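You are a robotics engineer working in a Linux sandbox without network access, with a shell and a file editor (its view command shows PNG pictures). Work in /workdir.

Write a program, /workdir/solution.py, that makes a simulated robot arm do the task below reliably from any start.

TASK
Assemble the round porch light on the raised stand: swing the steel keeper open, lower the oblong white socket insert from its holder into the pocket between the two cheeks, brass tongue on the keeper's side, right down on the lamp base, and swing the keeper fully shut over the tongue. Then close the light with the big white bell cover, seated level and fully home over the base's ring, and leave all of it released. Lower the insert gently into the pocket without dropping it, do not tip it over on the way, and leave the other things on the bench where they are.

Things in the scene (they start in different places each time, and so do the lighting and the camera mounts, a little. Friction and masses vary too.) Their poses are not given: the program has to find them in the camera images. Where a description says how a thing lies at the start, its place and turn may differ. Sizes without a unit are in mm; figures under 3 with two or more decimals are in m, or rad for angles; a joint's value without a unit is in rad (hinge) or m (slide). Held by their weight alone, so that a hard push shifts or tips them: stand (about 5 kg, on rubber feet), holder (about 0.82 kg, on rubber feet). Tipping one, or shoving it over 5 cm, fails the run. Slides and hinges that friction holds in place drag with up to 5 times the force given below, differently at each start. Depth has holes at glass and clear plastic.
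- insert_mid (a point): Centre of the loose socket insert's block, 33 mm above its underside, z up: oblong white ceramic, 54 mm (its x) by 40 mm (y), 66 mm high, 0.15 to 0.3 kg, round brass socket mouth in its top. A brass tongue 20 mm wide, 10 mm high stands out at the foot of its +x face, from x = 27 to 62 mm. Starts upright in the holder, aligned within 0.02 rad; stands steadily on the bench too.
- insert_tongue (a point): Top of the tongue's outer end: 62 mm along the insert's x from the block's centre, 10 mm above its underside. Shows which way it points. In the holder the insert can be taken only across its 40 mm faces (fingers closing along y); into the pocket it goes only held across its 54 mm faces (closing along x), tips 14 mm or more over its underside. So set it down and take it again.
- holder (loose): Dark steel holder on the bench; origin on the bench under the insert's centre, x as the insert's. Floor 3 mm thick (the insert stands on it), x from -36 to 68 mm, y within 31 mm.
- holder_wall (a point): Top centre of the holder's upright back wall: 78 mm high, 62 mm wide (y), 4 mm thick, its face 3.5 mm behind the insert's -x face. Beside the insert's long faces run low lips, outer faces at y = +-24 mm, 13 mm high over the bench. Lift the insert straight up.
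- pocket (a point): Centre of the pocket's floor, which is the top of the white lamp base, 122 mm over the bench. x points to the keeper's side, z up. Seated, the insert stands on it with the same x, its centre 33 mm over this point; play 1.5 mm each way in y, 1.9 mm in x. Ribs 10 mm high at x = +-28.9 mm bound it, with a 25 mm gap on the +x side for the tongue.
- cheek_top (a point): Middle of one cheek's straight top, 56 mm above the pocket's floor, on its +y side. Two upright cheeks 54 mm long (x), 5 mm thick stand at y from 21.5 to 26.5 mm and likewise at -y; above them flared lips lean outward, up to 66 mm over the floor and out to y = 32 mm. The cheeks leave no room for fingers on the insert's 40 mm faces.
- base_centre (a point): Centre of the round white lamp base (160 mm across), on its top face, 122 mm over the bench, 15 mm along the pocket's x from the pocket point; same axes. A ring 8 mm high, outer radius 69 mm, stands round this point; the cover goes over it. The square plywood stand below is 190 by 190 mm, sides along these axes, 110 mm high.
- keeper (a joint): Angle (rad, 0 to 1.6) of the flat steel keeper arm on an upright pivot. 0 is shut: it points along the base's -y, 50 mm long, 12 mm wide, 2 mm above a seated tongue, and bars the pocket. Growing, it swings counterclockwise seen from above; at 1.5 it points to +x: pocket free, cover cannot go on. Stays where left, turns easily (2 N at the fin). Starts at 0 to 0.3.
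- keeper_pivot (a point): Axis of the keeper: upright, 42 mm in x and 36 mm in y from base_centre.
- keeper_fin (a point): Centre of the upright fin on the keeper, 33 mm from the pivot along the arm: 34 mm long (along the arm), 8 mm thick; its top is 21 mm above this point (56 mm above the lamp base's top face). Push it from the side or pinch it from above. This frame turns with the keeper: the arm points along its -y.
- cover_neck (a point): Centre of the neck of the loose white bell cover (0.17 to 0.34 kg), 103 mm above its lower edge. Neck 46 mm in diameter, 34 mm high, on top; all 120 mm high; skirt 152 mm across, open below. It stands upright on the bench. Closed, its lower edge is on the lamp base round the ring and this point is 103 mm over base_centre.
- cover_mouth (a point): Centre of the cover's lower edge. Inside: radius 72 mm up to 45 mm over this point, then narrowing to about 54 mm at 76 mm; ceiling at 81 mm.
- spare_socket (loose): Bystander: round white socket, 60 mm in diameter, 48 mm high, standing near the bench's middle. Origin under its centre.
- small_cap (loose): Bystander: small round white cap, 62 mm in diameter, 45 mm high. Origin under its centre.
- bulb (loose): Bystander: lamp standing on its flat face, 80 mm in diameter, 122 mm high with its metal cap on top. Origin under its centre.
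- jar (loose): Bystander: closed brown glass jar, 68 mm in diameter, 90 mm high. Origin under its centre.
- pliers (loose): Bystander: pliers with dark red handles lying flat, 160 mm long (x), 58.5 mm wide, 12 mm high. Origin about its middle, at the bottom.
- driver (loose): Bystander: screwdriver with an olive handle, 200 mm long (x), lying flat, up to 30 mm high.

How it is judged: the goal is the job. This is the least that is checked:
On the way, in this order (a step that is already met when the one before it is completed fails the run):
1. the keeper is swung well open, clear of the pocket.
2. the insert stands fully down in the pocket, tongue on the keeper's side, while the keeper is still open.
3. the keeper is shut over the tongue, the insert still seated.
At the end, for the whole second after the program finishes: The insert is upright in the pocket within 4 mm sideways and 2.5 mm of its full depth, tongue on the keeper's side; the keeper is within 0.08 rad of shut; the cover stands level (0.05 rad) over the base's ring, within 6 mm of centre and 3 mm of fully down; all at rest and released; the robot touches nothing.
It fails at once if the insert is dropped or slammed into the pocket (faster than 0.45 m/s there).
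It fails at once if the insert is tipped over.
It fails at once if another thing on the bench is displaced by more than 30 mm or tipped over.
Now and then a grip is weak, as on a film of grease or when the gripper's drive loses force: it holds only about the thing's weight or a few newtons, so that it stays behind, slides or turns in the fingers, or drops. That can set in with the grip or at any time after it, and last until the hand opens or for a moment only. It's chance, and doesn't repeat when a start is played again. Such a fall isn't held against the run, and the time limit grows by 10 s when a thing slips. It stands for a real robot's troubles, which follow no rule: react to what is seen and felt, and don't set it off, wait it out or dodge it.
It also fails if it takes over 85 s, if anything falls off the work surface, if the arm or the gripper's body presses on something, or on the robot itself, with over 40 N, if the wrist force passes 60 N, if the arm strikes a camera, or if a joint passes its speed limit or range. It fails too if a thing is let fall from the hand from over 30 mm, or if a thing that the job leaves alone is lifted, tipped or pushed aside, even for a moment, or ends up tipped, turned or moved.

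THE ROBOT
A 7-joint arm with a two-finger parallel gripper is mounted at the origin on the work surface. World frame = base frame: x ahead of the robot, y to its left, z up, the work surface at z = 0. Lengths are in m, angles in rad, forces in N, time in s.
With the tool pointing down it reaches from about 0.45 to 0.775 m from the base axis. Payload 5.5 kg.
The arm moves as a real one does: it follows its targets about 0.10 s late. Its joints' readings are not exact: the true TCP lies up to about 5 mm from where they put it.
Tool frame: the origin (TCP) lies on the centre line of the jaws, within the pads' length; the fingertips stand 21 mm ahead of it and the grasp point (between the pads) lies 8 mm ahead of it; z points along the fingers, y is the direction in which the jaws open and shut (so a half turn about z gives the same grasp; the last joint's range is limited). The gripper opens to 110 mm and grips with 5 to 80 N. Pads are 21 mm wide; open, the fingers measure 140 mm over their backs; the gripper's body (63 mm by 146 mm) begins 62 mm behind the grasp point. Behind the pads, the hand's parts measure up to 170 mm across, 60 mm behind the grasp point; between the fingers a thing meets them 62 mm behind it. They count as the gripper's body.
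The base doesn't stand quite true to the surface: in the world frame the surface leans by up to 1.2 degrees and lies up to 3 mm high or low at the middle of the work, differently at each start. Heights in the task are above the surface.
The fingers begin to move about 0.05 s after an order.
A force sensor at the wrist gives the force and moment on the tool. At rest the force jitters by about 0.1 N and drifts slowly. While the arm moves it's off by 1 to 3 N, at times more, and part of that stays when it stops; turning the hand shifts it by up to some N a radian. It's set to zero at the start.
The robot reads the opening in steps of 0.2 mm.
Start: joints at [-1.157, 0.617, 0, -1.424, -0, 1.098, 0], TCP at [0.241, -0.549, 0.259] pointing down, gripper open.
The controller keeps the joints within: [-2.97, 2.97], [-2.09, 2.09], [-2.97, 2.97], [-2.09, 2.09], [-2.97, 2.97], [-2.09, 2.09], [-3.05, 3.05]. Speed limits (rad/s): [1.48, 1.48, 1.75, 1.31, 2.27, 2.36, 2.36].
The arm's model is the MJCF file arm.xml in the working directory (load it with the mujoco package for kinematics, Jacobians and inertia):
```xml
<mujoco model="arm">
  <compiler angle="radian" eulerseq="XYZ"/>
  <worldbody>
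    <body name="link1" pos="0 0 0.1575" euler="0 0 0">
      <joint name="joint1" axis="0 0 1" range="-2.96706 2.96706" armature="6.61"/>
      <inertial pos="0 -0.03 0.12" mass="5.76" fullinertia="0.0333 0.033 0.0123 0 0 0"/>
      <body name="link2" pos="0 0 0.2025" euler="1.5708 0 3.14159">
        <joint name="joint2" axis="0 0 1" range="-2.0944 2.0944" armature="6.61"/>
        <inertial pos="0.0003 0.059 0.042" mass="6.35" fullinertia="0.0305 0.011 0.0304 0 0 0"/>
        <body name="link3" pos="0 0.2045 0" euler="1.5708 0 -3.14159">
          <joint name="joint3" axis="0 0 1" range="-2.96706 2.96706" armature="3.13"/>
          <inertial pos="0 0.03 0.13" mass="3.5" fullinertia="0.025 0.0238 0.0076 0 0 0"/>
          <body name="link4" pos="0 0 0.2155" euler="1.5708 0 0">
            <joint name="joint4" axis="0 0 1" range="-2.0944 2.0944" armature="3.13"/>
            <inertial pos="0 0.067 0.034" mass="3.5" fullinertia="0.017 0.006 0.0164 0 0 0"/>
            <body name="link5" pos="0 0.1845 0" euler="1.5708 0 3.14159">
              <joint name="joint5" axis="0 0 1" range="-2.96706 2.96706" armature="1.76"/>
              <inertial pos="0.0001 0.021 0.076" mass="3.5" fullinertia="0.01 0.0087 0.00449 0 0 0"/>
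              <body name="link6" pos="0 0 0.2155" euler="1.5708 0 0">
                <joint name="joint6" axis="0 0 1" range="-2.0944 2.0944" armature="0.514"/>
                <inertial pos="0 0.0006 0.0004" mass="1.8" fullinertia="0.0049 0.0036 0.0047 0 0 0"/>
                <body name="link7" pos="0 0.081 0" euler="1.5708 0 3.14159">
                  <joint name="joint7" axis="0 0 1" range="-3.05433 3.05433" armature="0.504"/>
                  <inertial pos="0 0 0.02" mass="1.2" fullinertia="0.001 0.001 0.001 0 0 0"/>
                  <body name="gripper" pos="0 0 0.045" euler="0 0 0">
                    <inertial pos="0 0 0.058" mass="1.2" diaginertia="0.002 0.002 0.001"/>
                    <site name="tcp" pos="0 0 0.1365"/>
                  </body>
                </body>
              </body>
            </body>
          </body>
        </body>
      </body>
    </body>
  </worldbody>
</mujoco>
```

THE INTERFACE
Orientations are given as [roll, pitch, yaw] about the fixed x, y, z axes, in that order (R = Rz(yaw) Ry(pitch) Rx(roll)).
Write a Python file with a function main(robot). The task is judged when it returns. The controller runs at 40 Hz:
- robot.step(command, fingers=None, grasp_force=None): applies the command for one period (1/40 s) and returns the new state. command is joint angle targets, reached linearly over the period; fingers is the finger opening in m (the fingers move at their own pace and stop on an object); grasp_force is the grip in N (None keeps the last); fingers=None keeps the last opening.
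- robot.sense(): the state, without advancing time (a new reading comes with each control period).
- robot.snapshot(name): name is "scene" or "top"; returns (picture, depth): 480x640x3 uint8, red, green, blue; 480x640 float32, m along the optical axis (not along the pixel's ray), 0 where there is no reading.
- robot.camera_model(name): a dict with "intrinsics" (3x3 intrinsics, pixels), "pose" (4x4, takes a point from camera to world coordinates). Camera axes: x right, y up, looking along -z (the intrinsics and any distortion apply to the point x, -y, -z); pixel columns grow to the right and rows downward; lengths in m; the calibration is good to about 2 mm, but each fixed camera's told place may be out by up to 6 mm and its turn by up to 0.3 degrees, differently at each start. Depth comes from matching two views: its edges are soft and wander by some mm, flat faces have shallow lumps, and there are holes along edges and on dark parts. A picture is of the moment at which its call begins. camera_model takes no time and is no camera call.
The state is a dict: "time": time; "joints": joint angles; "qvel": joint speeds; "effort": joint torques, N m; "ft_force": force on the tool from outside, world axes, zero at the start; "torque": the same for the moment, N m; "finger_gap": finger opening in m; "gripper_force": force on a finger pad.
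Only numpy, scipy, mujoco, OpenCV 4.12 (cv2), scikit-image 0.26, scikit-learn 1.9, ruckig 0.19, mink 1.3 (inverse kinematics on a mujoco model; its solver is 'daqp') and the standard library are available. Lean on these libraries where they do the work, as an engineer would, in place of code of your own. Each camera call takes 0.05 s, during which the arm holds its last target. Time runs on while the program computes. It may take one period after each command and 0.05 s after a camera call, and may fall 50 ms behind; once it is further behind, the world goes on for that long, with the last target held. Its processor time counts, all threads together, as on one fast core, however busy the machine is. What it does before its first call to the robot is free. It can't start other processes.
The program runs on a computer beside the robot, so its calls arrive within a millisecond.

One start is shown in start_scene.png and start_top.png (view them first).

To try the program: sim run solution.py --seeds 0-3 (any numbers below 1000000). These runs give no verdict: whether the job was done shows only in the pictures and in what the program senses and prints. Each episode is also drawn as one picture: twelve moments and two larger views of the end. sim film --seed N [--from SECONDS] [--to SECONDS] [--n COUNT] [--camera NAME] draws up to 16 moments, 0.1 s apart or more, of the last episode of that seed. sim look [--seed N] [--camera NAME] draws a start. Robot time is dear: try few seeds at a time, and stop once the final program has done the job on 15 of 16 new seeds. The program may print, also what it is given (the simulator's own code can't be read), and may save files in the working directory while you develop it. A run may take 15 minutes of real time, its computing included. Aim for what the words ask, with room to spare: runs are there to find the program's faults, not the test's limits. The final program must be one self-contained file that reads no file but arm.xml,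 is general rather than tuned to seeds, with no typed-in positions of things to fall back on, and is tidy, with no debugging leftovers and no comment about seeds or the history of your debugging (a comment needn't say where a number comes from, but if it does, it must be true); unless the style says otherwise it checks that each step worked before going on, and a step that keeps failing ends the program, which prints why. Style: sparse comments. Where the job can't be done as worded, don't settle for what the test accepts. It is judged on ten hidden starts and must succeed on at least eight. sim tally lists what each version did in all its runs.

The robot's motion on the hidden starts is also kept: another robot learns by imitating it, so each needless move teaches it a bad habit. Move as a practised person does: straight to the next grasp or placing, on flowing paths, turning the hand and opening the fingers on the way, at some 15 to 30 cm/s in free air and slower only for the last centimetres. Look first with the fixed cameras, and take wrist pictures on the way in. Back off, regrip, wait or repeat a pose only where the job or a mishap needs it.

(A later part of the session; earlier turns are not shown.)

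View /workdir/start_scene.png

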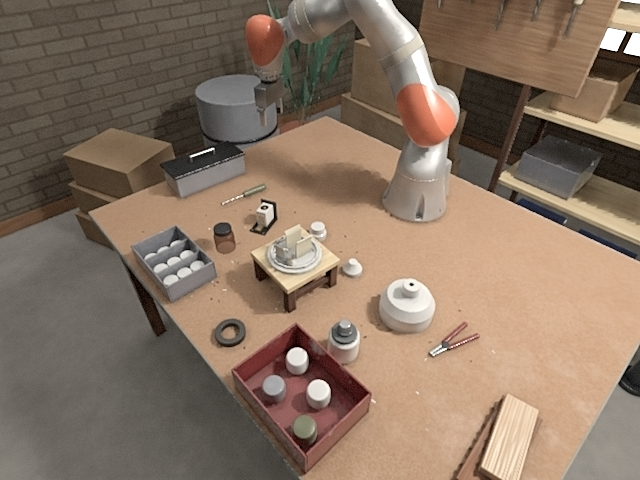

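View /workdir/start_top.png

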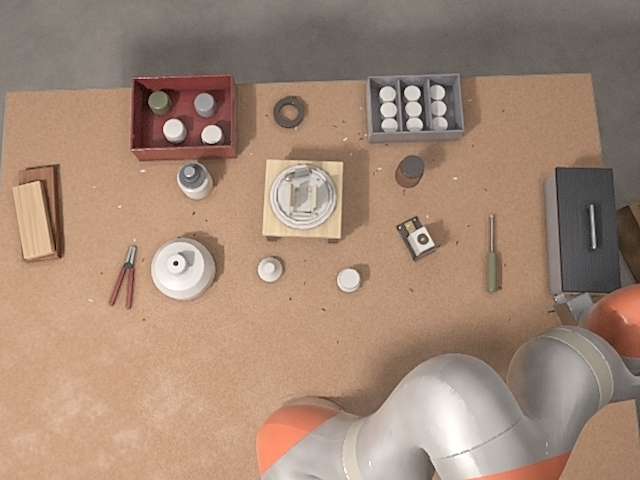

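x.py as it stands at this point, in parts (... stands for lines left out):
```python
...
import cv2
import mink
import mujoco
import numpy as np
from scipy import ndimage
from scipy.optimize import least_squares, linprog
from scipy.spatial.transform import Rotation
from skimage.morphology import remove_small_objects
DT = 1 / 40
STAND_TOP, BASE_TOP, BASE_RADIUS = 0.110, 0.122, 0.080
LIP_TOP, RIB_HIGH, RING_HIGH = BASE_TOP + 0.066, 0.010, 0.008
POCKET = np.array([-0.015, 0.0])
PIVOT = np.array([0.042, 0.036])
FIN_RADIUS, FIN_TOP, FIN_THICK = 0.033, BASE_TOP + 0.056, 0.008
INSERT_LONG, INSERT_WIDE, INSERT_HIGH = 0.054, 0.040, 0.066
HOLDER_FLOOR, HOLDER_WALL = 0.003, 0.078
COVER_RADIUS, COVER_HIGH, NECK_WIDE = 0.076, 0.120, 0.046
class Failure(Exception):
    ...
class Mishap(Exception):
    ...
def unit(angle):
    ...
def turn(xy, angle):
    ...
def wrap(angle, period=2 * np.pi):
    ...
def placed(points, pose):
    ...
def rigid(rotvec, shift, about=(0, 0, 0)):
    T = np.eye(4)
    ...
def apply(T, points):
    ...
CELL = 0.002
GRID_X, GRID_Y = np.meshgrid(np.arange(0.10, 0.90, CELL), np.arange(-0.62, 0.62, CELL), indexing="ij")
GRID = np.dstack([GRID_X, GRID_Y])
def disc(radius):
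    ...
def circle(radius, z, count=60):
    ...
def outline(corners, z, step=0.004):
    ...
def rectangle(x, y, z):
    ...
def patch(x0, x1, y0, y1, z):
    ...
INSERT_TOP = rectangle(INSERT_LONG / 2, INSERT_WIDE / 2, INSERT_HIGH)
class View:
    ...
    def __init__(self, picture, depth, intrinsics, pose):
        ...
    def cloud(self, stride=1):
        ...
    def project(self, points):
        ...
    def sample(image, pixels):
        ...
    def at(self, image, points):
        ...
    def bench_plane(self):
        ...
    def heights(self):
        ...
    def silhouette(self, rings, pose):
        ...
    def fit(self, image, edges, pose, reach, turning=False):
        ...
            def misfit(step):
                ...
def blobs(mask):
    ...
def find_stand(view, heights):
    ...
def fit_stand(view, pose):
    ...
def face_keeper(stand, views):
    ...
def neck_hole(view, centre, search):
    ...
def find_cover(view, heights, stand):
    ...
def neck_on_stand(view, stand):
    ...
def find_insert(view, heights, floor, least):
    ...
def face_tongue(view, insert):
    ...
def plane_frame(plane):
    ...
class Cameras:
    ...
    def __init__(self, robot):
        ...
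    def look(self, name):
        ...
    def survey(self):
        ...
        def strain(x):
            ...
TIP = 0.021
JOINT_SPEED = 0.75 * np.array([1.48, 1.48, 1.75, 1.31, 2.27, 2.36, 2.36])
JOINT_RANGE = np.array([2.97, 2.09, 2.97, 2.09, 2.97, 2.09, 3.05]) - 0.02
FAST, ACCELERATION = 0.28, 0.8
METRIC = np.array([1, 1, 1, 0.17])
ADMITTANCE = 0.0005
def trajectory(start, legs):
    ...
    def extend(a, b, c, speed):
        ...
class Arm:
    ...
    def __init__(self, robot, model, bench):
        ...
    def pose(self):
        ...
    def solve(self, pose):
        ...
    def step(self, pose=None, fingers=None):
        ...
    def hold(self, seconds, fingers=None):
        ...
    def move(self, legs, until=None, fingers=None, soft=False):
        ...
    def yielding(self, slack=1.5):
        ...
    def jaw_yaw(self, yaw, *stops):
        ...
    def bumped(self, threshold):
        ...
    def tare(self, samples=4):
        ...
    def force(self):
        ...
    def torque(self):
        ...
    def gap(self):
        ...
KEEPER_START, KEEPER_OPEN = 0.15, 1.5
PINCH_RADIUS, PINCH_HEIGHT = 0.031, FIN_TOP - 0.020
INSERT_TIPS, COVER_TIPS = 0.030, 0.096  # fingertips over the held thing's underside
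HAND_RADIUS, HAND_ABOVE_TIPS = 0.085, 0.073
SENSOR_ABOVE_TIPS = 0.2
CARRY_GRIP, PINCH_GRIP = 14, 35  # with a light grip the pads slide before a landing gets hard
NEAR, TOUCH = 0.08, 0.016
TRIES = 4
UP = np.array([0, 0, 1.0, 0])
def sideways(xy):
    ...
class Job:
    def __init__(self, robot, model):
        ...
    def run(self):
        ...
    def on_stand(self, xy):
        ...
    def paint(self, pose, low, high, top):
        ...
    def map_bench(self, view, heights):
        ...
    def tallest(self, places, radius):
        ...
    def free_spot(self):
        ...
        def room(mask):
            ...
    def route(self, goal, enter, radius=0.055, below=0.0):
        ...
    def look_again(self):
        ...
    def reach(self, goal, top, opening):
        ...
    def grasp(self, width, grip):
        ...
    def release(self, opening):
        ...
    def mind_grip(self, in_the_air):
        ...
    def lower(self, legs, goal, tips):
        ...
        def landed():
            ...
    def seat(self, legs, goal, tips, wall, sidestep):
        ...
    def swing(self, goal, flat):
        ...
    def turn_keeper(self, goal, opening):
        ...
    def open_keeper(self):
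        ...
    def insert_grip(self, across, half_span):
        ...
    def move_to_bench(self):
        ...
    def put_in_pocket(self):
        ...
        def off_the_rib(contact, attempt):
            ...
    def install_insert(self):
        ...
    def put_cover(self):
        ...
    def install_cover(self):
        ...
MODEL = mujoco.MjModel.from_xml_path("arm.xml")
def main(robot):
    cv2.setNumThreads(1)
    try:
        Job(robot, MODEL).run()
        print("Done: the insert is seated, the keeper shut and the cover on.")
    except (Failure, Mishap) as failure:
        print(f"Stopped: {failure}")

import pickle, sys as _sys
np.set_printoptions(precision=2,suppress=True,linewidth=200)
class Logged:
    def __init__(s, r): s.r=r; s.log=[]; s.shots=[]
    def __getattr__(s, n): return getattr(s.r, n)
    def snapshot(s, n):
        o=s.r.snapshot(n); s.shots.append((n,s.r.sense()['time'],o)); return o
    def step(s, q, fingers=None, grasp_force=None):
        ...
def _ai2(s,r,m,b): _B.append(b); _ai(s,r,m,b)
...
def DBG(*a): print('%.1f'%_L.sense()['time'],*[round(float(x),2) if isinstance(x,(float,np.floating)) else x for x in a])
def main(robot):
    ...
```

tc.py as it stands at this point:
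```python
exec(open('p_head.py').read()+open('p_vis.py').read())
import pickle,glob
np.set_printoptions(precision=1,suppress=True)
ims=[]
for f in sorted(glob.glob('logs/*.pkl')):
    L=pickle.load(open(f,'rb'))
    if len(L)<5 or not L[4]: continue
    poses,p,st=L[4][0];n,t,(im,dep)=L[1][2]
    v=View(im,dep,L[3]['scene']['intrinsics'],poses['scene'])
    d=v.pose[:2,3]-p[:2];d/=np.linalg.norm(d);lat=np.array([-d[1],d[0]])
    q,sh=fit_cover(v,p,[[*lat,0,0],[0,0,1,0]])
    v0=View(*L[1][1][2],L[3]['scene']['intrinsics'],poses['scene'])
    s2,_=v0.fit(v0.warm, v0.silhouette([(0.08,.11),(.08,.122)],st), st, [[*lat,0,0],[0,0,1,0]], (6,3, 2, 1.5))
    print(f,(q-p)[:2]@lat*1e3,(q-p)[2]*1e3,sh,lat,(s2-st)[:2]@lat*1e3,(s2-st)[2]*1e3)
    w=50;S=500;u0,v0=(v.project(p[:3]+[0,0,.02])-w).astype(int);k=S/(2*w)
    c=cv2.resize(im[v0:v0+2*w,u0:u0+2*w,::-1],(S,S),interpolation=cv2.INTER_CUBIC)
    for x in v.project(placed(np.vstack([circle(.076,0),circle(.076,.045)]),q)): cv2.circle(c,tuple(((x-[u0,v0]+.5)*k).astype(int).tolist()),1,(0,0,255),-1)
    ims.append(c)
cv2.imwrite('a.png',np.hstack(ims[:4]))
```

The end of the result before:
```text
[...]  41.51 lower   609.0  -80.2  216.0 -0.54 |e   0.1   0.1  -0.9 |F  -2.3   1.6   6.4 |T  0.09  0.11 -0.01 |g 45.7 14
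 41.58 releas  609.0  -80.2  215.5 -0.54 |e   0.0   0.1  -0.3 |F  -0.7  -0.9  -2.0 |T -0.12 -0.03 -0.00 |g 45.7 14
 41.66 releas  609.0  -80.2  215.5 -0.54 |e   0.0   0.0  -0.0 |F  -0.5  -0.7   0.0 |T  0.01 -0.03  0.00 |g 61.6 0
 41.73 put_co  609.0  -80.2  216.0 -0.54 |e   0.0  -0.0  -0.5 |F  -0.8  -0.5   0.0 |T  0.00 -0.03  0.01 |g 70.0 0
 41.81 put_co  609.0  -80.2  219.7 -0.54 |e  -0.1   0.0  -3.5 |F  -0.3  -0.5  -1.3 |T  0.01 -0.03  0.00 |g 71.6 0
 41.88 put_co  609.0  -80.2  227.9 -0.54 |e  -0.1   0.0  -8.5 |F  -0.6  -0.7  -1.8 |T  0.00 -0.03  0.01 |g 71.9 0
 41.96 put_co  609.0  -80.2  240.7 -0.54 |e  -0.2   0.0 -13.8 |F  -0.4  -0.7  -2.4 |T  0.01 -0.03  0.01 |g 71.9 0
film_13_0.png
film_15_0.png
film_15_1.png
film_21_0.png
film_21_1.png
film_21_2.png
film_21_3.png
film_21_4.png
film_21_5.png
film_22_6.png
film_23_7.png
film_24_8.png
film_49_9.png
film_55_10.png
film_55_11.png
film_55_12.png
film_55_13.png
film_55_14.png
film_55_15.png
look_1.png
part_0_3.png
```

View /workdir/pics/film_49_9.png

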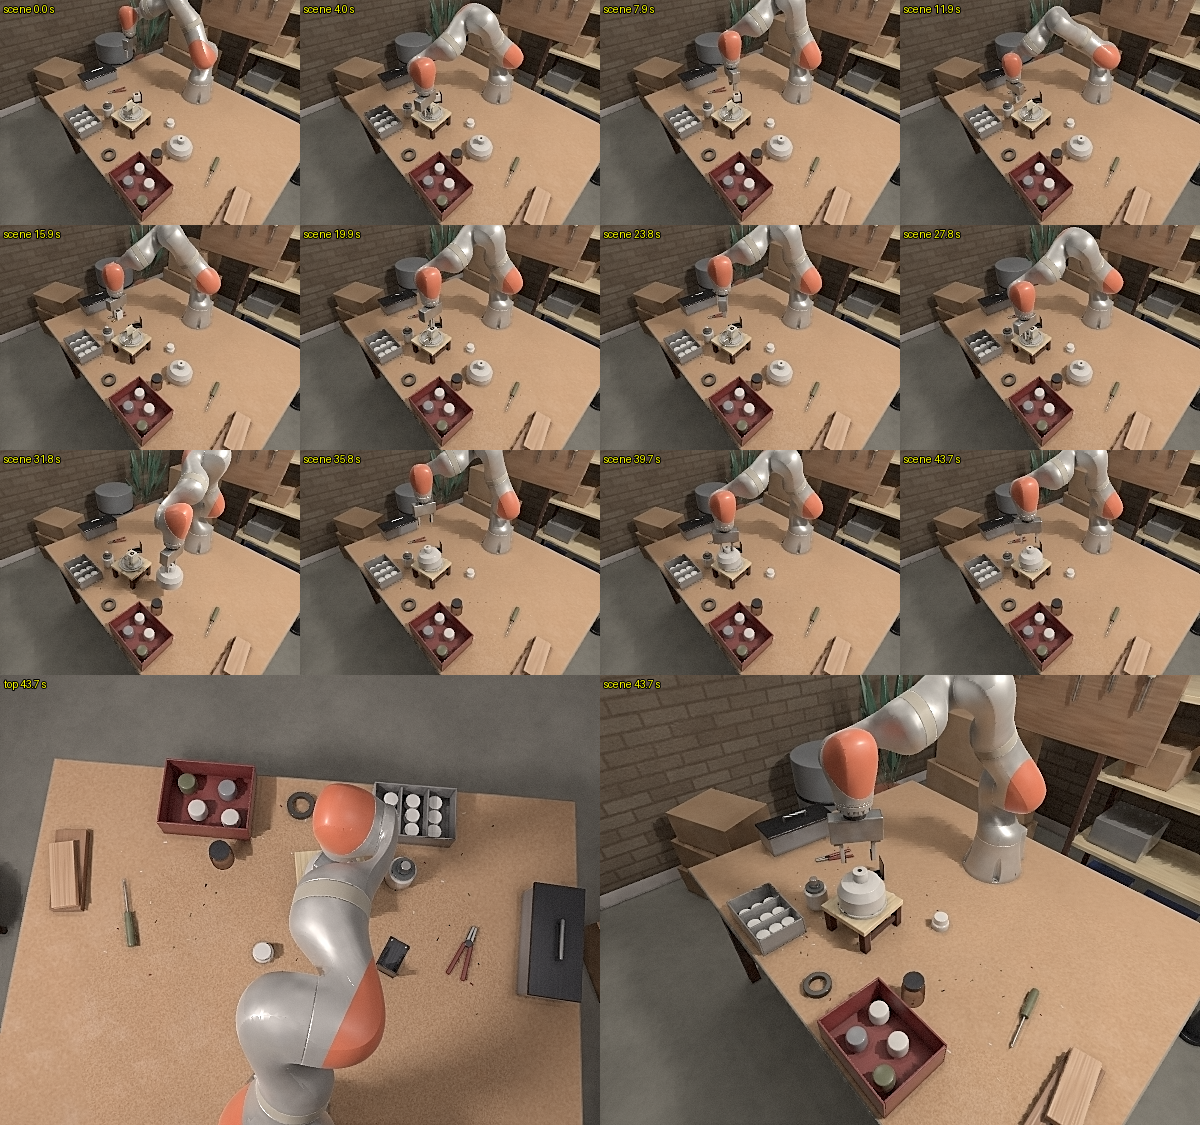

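```bash
cd /workdir; cat > tb.py <<'E'
exec(open('x.py').read().split('import pickle')[0])
import pickle,glob
np.set_printoptions(precision=1,suppress=True,linewidth=200)
def DBG(*a): pass
class R:
    def __init__(s,L): s.L=L
    def camera_model(s,n): return s.L[3][n]
    def snapshot(s,n): return s.L[1][n=='scene'][2]
    def sense(s): return s.L[0][0][0]
out=[]
for f in sorted(glob.glob('logs/*.pkl')):
    L=pickle.load(open(f,'rb'));c=Cameras(R(L));B,top,h,st=c.survey();a=Arm(R(L),MODEL,B)
    flat=[]
    for s,q,fi,g,tag in L[0]:
        if s['finger_gap']<.0085 and s['gripper_force']>25 and s['finger_gap']>.007: a.state=s;flat.append(a.pose())
    flat=np.array(flat);n=unit(flat[:,3]).T;pv=st[:2]+turn(PIVOT,st[3])
    sh=np.linalg.lstsq(n,(n*(flat[:,:2]-pv)).sum(1),rcond=None)[0]
    true=apply(B,np.r_[st[:2]+sh,.11]);r=[sh];pl=[]
    for v,nm in((top,'top'),(c.dbg[3],'scene')):
        r.append((true-apply(L[3][nm]['pose']@np.linalg.inv(v.pose),np.r_[st[:2],.11]))[:3 if nm=='top' else 3])
        pl.append(View(*R(L).snapshot(nm),v.K,L[3][nm]['pose']).bench_plane())
    r.append((pl[0]-pl[1])[:2]);out.append(np.concatenate(r)*1e3);print(f,out[-1])
print(np.mean(out,0));print(np.std(out,0))
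pickle.dump(out,open('tb.pkl','wb'))
E
OMP_NUM_THREADS=1 python tb.py
```

```text
logs/09781.pkl [ 3.8  0.6  7.3 -4.6  2.6  0.1  3.3  3.1  0.7  0.9]
logs/21767.pkl [ 1.6 -6.2  1.  -2.  -4.4  1.3 -8.8 -2.   4.2 -1.1]
logs/30672.pkl [-0.2  3.5  3.3  2.4 -5.9 -4.   2.2  4.7 -5.9  5.8]
logs/31845.pkl [-4.8 -5.8 -1.3 -1.5  2.5 -4.4 -6.3 -8.  -2.2 -1.6]
logs/43101.pkl [ 0.3 -6.2 -2.2 -4.2 -3.8  1.4 -8.1  1.8  0.8 -1.1]
logs/45537.pkl [ 0.1 -6.5 -4.3 -8.7 -6.6  1.5 -6.  -1.   5.5  4.2]
logs/60056.pkl [  0.2  -7.2   3.1  -3.3  -3.6  -2.4 -10.1   3.   -3.3  -2.9]
logs/64252.pkl [-0.3 -0.3  2.6 -1.9 -3.3 -3.8 -0.1 -0.4  3.2  4. ]
logs/67426.pkl [ -5.5 -15.5  -2.5  -8.3   6.8  -5.4 -19.   -2.4  -1.8  -5.4]
logs/71661.pkl [-5.2 -5.5  1.1  1.6  0.9 -7.7 -9.3 -2.9 -5.3 -1.5]
logs/73210.pkl [ 3.  -2.4  2.2 -3.3  3.4  5.2 -1.1 -4.2 -0.8  2.7]
logs/78543.pkl [  3.   -2.4   4.5 -11.   -0.9  -1.    0.7   8.   -0.1   4.5]
logs/79422.pkl [-0.7 -7.8 -3.7 -6.3  0.5  1.7 -8.7  0.8  0.8 -2.3]
logs/97545.pkl [-4.9 -6.6 -1.6 -7.8  5.7 -5.6 -5.5 -3.4 -1.5  3.4]
logs/98560.pkl [  1.5  -9.1   7.7  -6.9  -5.7  -3.4 -11.2  -0.3  -3.1   3.1]
logs/98795.pkl [-0.4 -1.7  0.9 -2.9 -1.1 -1.7  0.3  1.1 -1.  -5.9]
[-0.5 -5.   1.1 -4.3 -0.8 -1.8 -5.5 -0.1 -0.6  0.4]
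[2.9 4.3 3.5 3.6 4.1 3.3 5.8 3.7 3.1 3.5]
```

```bash
cd /workdir; cat > tb2.py <<'E'
exec(open('tb.py').read().split('out=[]')[0])
o=np.array(pickle.load(open('tb.pkl','rb')))
for w in(0,.25,.5,.75): e=(1-w)*o[:,2:4]+w*o[:,5:7];print(w,e.mean(0),e.std(0))
ims=[]
for f in ['67426','98560','60056','21767','78543','09781']:
    L=pickle.load(open(f'logs/{f}.pkl','rb'));c=Cameras(R(L));B,top,h,st=c.survey();v=c.dbg[3]
    ins=face_tongue(top,find_insert(top,h,.003,.5));cov=find_cover(top,h,st)
    print(f,c.dbg[1],(v.fit(v.colour,INSERT_TOP,ins,(3,2,1.5))-ins)[:2]*1e3,(neck_hole(v,np.r_[cov[:2],.12],.02)[0]-cov[:2])*1e3)
    w=55;S=600;u0,v0=(v.project(st[:3]+[0,0,.11])-w).astype(int);k=S/(2*w)
    im=cv2.resize(v.colour[v0:v0+2*w,u0:u0+2*w,::-1].clip(0,255).astype('u1'),(S,S),interpolation=cv2.INTER_CUBIC)
    for x in v.project(placed(np.vstack([circle(.08,.122),rectangle(.095,.095,.11)[0][::2]]),st)): cv2.circle(im,tuple(((x-[u0,v0]+.5)*k).astype(int).tolist()),1,(0,0,255),-1)
    ims.append(im)
cv2.imwrite('a.png',np.vstack([np.hstack(ims[:3]),np.hstack(ims[3:])]))
print('first-contact offsets')
for f in sorted(glob.glob('logs/*.pkl')):
    L=pickle.load(open(f,'rb'));a=Arm(R(L),MODEL,L[2]);log=L[0];res=[];i=0
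    while i<len(log):
        if log[i][4]=='grasp':
            j=i
            while log[j][4]=='grasp': j+=1
            w=log[j-1][0]['finger_gap'];a.state=log[i+3][0];p=a.pose();t0=a.state['torque'];off=0
            for k in range(i+4,j):
                s=log[k][0];push=turn((s['torque']-t0)[:2],np.pi/2)@unit(p[3])/.2
                if abs(push)>.25: off=np.sign(push)*(s['finger_gap']-w)/2;break
            if .038<w<.048: res.append('%s at %s off %s'%('ins' if w<.042 else 'cov',p[:2]*1e3,off*unit(p[3])*1e3))
            i=j
        i+=1
    print(f,res)
E
OMP_NUM_THREADS=1 python tb2.py
```

View /workdir/a.png

```text
0 [ 1.1 -4.3] [3.5 3.6]
0.25 [ 0.4 -4.6] [2.7 3.3]
0.5 [-0.3 -4.9] [2.3 3.7]
0.75 [-1.  -5.2] [2.6 4.6]
67426 [-0.6  0.1  0.6  2.   1.6 -0.9  0.2 -0.1 -0.6 -1.2 -0.8 -0.1  0.2] [-0.8 -1.6] [ -2. -12.]
98560 [ 1.3  1.3  1.2 -2.1 -0.5 -0.7  0.1 -1.3 -1.2  0.1  0.9  0.7  0.1] [-3.5  1.6] [-4. -1.]
60056 [ 0.6  0.4  0.6 -1.4  0.7 -0.6  0.1 -0.4 -0.6  0.5 -0.6  0.9  0.1] [-1.9 -0.2] [-5.5  1.5]
21767 [ 1.   0.8  0.8 -1.2  0.5  0.9  0.1 -0.8 -0.8 -0.3 -0.  -1.   0.1] [-4.5 -1.9] [-1.5 -1.5]
78543 [-1.6  0.9 -0.8 -0.2 -1.8  0.4 -0.5 -0.9  0.8  2.6  0.2  0.4 -0.5] [-2.3 -0.7] [-3.  1.]
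09781 [-1.2  1.2 -0.9  0.8 -0.7 -0.  -0.6 -1.2  0.9  1.  -0.2 -0.3 -0.6] [-3.8  0.2] [-1.5 -0.5]
first-contact offsets
logs/09781.pkl ['ins at [501.2 215.8] off [-0.  0.]', 'cov at [ 404.9 -255.6] off [-0.1  0. ]']
logs/21767.pkl []
logs/30672.pkl ['ins at [445.4 284.6] off [0.5 1.3]', 'cov at [ 480.8 -337.5] off [-1.1 -0.2]']
logs/31845.pkl ['ins at [527.  239.5] off [-0. -0.]', 'cov at [ 440.3 -285.7] off [-1.5  0.4]']
logs/43101.pkl ['ins at [ 519.5 -251.1] off [0. 0.]', 'cov at [534.8 277.6] off [-0.  0.]']
logs/45537.pkl ['ins at [478.9 267.9] off [-0.1  0.3]', 'cov at [ 484.  -247.9] off [-3.3  0.5]']
logs/60056.pkl ['ins at [444.1 275.6] off [0.  0.4]', 'cov at [ 469.9 -251.8] off [-3.2  0.9]']
logs/64252.pkl ['ins at [493.7 265.8] off [0.6 1.3]', 'cov at [ 476.2 -229. ] off [-1.5  0.2]']
logs/67426.pkl ['ins at [ 414.1 -316.1] off [0. 0.]', 'cov at [499.1 334. ] off [-2.1 -0.5]']
logs/71661.pkl ['ins at [408.1 301.3] off [-0.1  0.3]']
logs/73210.pkl ['ins at [482.  252.5] off [ 0.1 -0.3]', 'cov at [ 446.8 -286. ] off [-0.5  0.1]']
logs/78543.pkl ['ins at [ 453.5 -233.7] off [-0.  0.]', 'cov at [492.  279.6] off [-0.5 -0.1]']
logs/79422.pkl ['ins at [ 421.4 -263.8] off [-0.1 -0.2]', 'cov at [527.3 273.5] off [-1.1 -0.2]', 'cov at [623.  -92.4] off [-4.8  2.9]']
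logs/97545.pkl ['ins at [ 452.5 -356.1] off [-1.1  2.5]', 'cov at [416.9 351.7] off [-0.1  0. ]']
logs/98560.pkl ['ins at [402.5 323.6] off [-0.2  1.4]', 'cov at [ 520.3 -233.6] off [-3.3  0.7]']
logs/98795.pkl ['ins at [ 461.9 -286.7] off [-0.9  2.6]', 'cov at [425.8 274.1] off [-0.1  0. ]']
```

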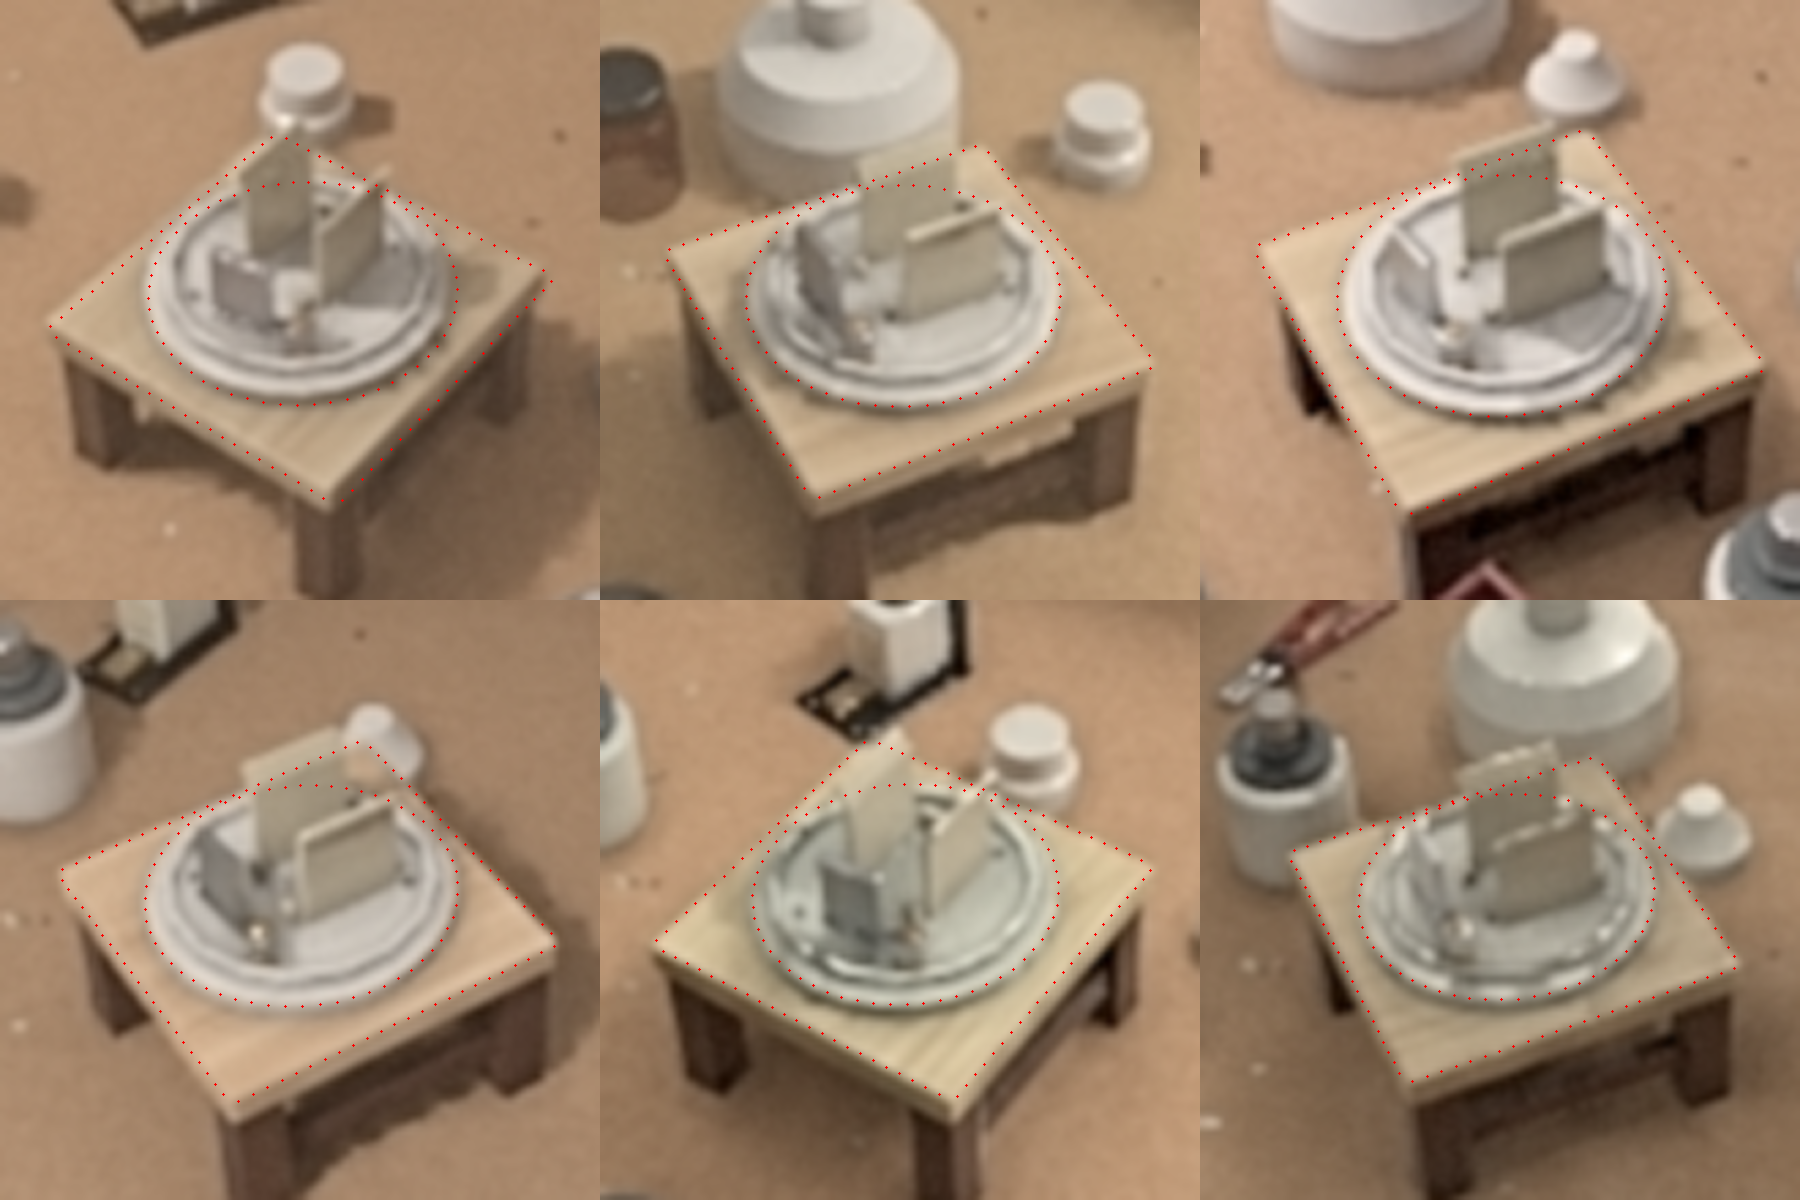

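```bash
cd /workdir; cat > tb3.py <<'E'
exec(open('tb.py').read().split('out=[]')[0])
np.set_printoptions(precision=2)
for f in sorted(glob.glob('logs/*.pkl')):
    L=pickle.load(open(f,'rb'));c=Cameras(R(L));B,top,h,st=c.survey();a=Arm(R(L),MODEL,B);pv=st[:2]+turn(PIVOT,st[3])
    rows=[];t0=None
    for s,q,fi,g,tag in L[0]:
        if tag=='grasp' and s['gripper_force']==0: z=s['torque'];fz=s['ft_force']
        if tag=='swing' and s['gripper_force']>25:
            a.state=s;p=a.pose();n=unit(st[3]+wrap(p[3]-st[3]-.75,np.pi)+.75)
            rows.append([*n,n@(p[:2]-pv)*1e3,s['finger_gap']*1e3-7.85,turn((s['torque']-z)[:2],np.pi/2)@n/.2,s['time']>15,(s['torque']-z)[2]])
    r=np.array(rows)
    if not len(r) or not r[:,5].any(): continue
    o=r[:,5]==0;fit=lambda m:np.linalg.lstsq(r[m,:2],r[m,2],rcond=None)[0]
    s2=fit(~o&(r[:,3]<.1));res=r[:,2]-r[:,:2]@s2
    print(f,'close',s2,'open.8',fit(o&(r[:,3]<.95))-s2,'open.3',fit(o&(r[:,3]<.3))-s2)
    k=np.where(o)[0][:78:8];print('    res',res[k],'\n    gap',r[k,3],'\n    F  ',r[k,4],'\n    Tz ',r[k,6])
E
OMP_NUM_THREADS=1 python tb3.py
```

```text
logs/09781.pkl close [3.9  1.09] open.8 [-2.   0.1] open.3 [-1.34 -0.31]
    res [-3.13 -2.55 -2.1  -1.88 -1.72 -1.59 -1.28 -1.01 -0.89 -0.8 ] 
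    gap [1.19 0.96 0.72 0.72 0.72 0.72 0.48 0.24 0.24 0.24] 
    F   [ 8.77  5.32  2.9   1.89  1.33  0.79  1.1   1.2   0.23 -0.39] 
    Tz  [-0.52 -0.43 -0.35 -0.31 -0.31 -0.29 -0.29 -0.29 -0.26 -0.23]
logs/30672.pkl close [-0.22  3.54] open.8 [-0.12 -0.06] open.3 [-0.12 -0.06]
    res [ 0.2  -0.07 -0.25 -0.27 -0.21 -0.12 -0.02 -0.04 -0.03 -0.05] 
    gap [0. 0. 0. 0. 0. 0. 0. 0. 0. 0.] 
    F   [-2.15 -0.62  3.38  4.56  4.12  2.77  1.07  0.58 -0.01 -0.3 ] 
    Tz  [ 0.2  -0.13 -0.29 -0.33 -0.32 -0.26 -0.2  -0.17 -0.14 -0.12]
logs/31845.pkl close [-5.   -5.71] open.8 [ 0.65 -0.37] open.3 [ 0.45 -0.19]
    res [2.55 1.9  0.7  0.21 0.16 0.16 0.15 0.14 0.11 0.1 ] 
    gap [1.19 0.72 0.   0.   0.   0.   0.   0.   0.   0.  ] 
    F   [ -6.53  -9.92 -11.43  -3.47  -3.    -2.62  -2.42  -2.2   -2.22  -2.3 ] 
    Tz  [ 0.33  0.33  0.17 -0.07 -0.1  -0.13 -0.14 -0.15 -0.15 -0.14]
logs/43101.pkl close [ 0.3  -6.19] open.8 [ 0.04 -0.02] open.3 [ 0.04 -0.02]
    res [-0.11 -0.09  0.05  0.14  0.15  0.08  0.03 -0.02 -0.04 -0.06] 
    gap [0. 0. 0. 0. 0. 0. 0. 0. 0. 0.] 
    F   [ 0.05 -1.74 -4.45 -6.12 -5.69 -4.28 -3.37 -2.68 -2.63 -2.62] 
    Tz  [-0.12 -0.22 -0.14 -0.1  -0.13 -0.18 -0.21 -0.23 -0.23 -0.22]
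logs/45537.pkl close [ 0.09 -6.56] open.8 [0.05 0.04] open.3 [0.05 0.04]
    res [-0.45 -0.13  0.14  0.25  0.26  0.19  0.1   0.02 -0.03 -0.08] 
    gap [0. 0. 0. 0. 0. 0. 0. 0. 0. 0.] 
    F   [ 6.36 -0.94 -5.89 -7.05 -6.72 -4.7  -2.76 -1.81 -1.3  -1.06] 
    Tz  [-0.23 -0.09  0.03  0.07  0.05 -0.   -0.05 -0.08 -0.09 -0.09]
logs/60056.pkl close [ 0.2  -7.16] open.8 [ 0.01 -0.06] open.3 [ 0.01 -0.06]
    res [-0.16 -0.13  0.04  0.13  0.11  0.03 -0.03 -0.06 -0.09 -0.12] 
    gap [0. 0. 0. 0. 0. 0. 0. 0. 0. 0.] 
    F   [ 0.22 -1.92 -5.26 -7.06 -6.15 -4.34 -3.01 -2.48 -2.08 -2.04] 
    Tz  [-0.13 -0.23 -0.14 -0.09 -0.13 -0.2  -0.24 -0.26 -0.26 -0.26]
logs/64252.pkl close [-0.25 -0.35] open.8 [-0.18  0.01] open.3 [-0.18  0.01]
    res [-0.58 -0.25 -0.12 -0.07 -0.03 -0.02 -0.04 -0.08 -0.11 -0.14] 
    gap [0. 0. 0. 0. 0. 0. 0. 0. 0. 0.] 
    F   [ 8.84  1.63 -0.61 -0.95 -1.15 -0.85 -0.41 -0.24 -0.26 -0.38] 
    Tz  [-0.35 -0.19 -0.11 -0.1  -0.11 -0.13 -0.15 -0.16 -0.15 -0.15]
logs/67426.pkl close [ -5.46 -15.82] open.8 [6.07 0.84] open.3 [5.08 0.79]
    res [5.8  5.32 4.95 4.88 4.61 3.89 2.73 1.36 0.48 0.22] 
    gap [2.15 1.91 1.67 1.67 1.43 1.19 0.72 0.24 0.   0.  ] 
    F   [ -4.44 -10.45 -11.2  -11.14 -11.62 -10.93 -10.38  -6.6   -4.04  -1.34] 
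    Tz  [ 0.16  0.11  0.09  0.08  0.08  0.07  0.08  0.01 -0.03 -0.07]
logs/73210.pkl close [ 3.43 -2.47] open.8 [-0.73  0.2 ] open.3 [-0.59  0.08]
    res [-1.43 -1.11 -0.75 -0.4  -0.25 -0.18 -0.24 -0.28 -0.3  -0.32] 
    gap [0.48 0.24 0.24 0.   0.   0.   0.   0.   0.   0.  ] 
    F   [ 4.64  1.92  2.03 -1.   -1.43 -2.54 -1.48 -1.05 -0.92 -0.79] 
    Tz  [-0.36 -0.28 -0.29 -0.2  -0.19 -0.17 -0.2  -0.23 -0.23 -0.23]
logs/78543.pkl close [ 3.23 -2.48] open.8 [-0.35  0.13] open.3 [-0.22  0.11]
    res [-1.33 -0.59  0.    0.17  0.21  0.15  0.1   0.07  0.01 -0.01] 
    gap [0.48 0.   0.   0.   0.   0.   0.   0.   0.   0.  ] 
    F   [10.05  4.39 -3.31 -5.91 -6.04 -4.73 -3.75 -3.65 -3.19 -3.04] 
    Tz  [-0.39 -0.24 -0.02  0.05  0.05  0.   -0.03 -0.03 -0.04 -0.03]
logs/79422.pkl close [-1.06 -7.81] open.8 [ 0.92 -0.04] open.3 [0.57 0.06]
    res [1.83 1.36 0.5  0.33 0.34 0.31 0.22 0.17 0.14 0.1 ] 
    gap [0.72 0.24 0.   0.   0.   0.   0.   0.   0.   0.  ] 
    F   [-5.26 -9.54 -9.16 -6.41 -6.11 -5.23 -4.01 -3.07 -3.07 -2.87] 
    Tz  [ 0.33  0.23 -0.02 -0.11 -0.11 -0.14 -0.17 -0.18 -0.17 -0.17]
logs/97545.pkl close [-5.16 -6.51] open.8 [ 0.93 -0.4 ] open.3 [ 0.54 -0.1 ]
    res [2.15 1.49 0.55 0.32 0.33 0.29 0.25 0.19 0.16 0.13] 
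    gap [0.72 0.48 0.   0.   0.   0.   0.   0.   0.   0.  ] 
    F   [ -7.09 -10.44  -9.17  -5.    -4.73  -3.93  -3.07  -2.15  -1.9   -1.61] 
    Tz  [ 0.29  0.25  0.08 -0.04 -0.05 -0.09 -0.1  -0.12 -0.11 -0.11]
logs/98560.pkl close [ 1.53 -9.07] open.8 [-0.08 -0.13] open.3 [-0.08 -0.13]
    res [-0.59 -0.39 -0.03  0.16  0.15  0.05 -0.09 -0.21 -0.29 -0.32] 
    gap [0. 0. 0. 0. 0. 0. 0. 0. 0. 0.] 
    F   [ 1.84 -0.95 -6.38 -9.27 -8.49 -5.97 -3.86 -2.03 -1.2  -0.98] 
    Tz  [-0.3  -0.24 -0.11 -0.04 -0.06 -0.14 -0.21 -0.25 -0.27 -0.27]
logs/98795.pkl close [ 131.56 1848.31] open.8 [ 2091.64 -2168.49] open.3 [ 2091.64 -2168.49]
    res [-1850.5  -1850.11 -1849.84] 
    gap [0.24 0.24 0.  ] 
    F   [6.63 2.5  0.63] 
    Tz  [-0.34 -0.2  -0.14]
```

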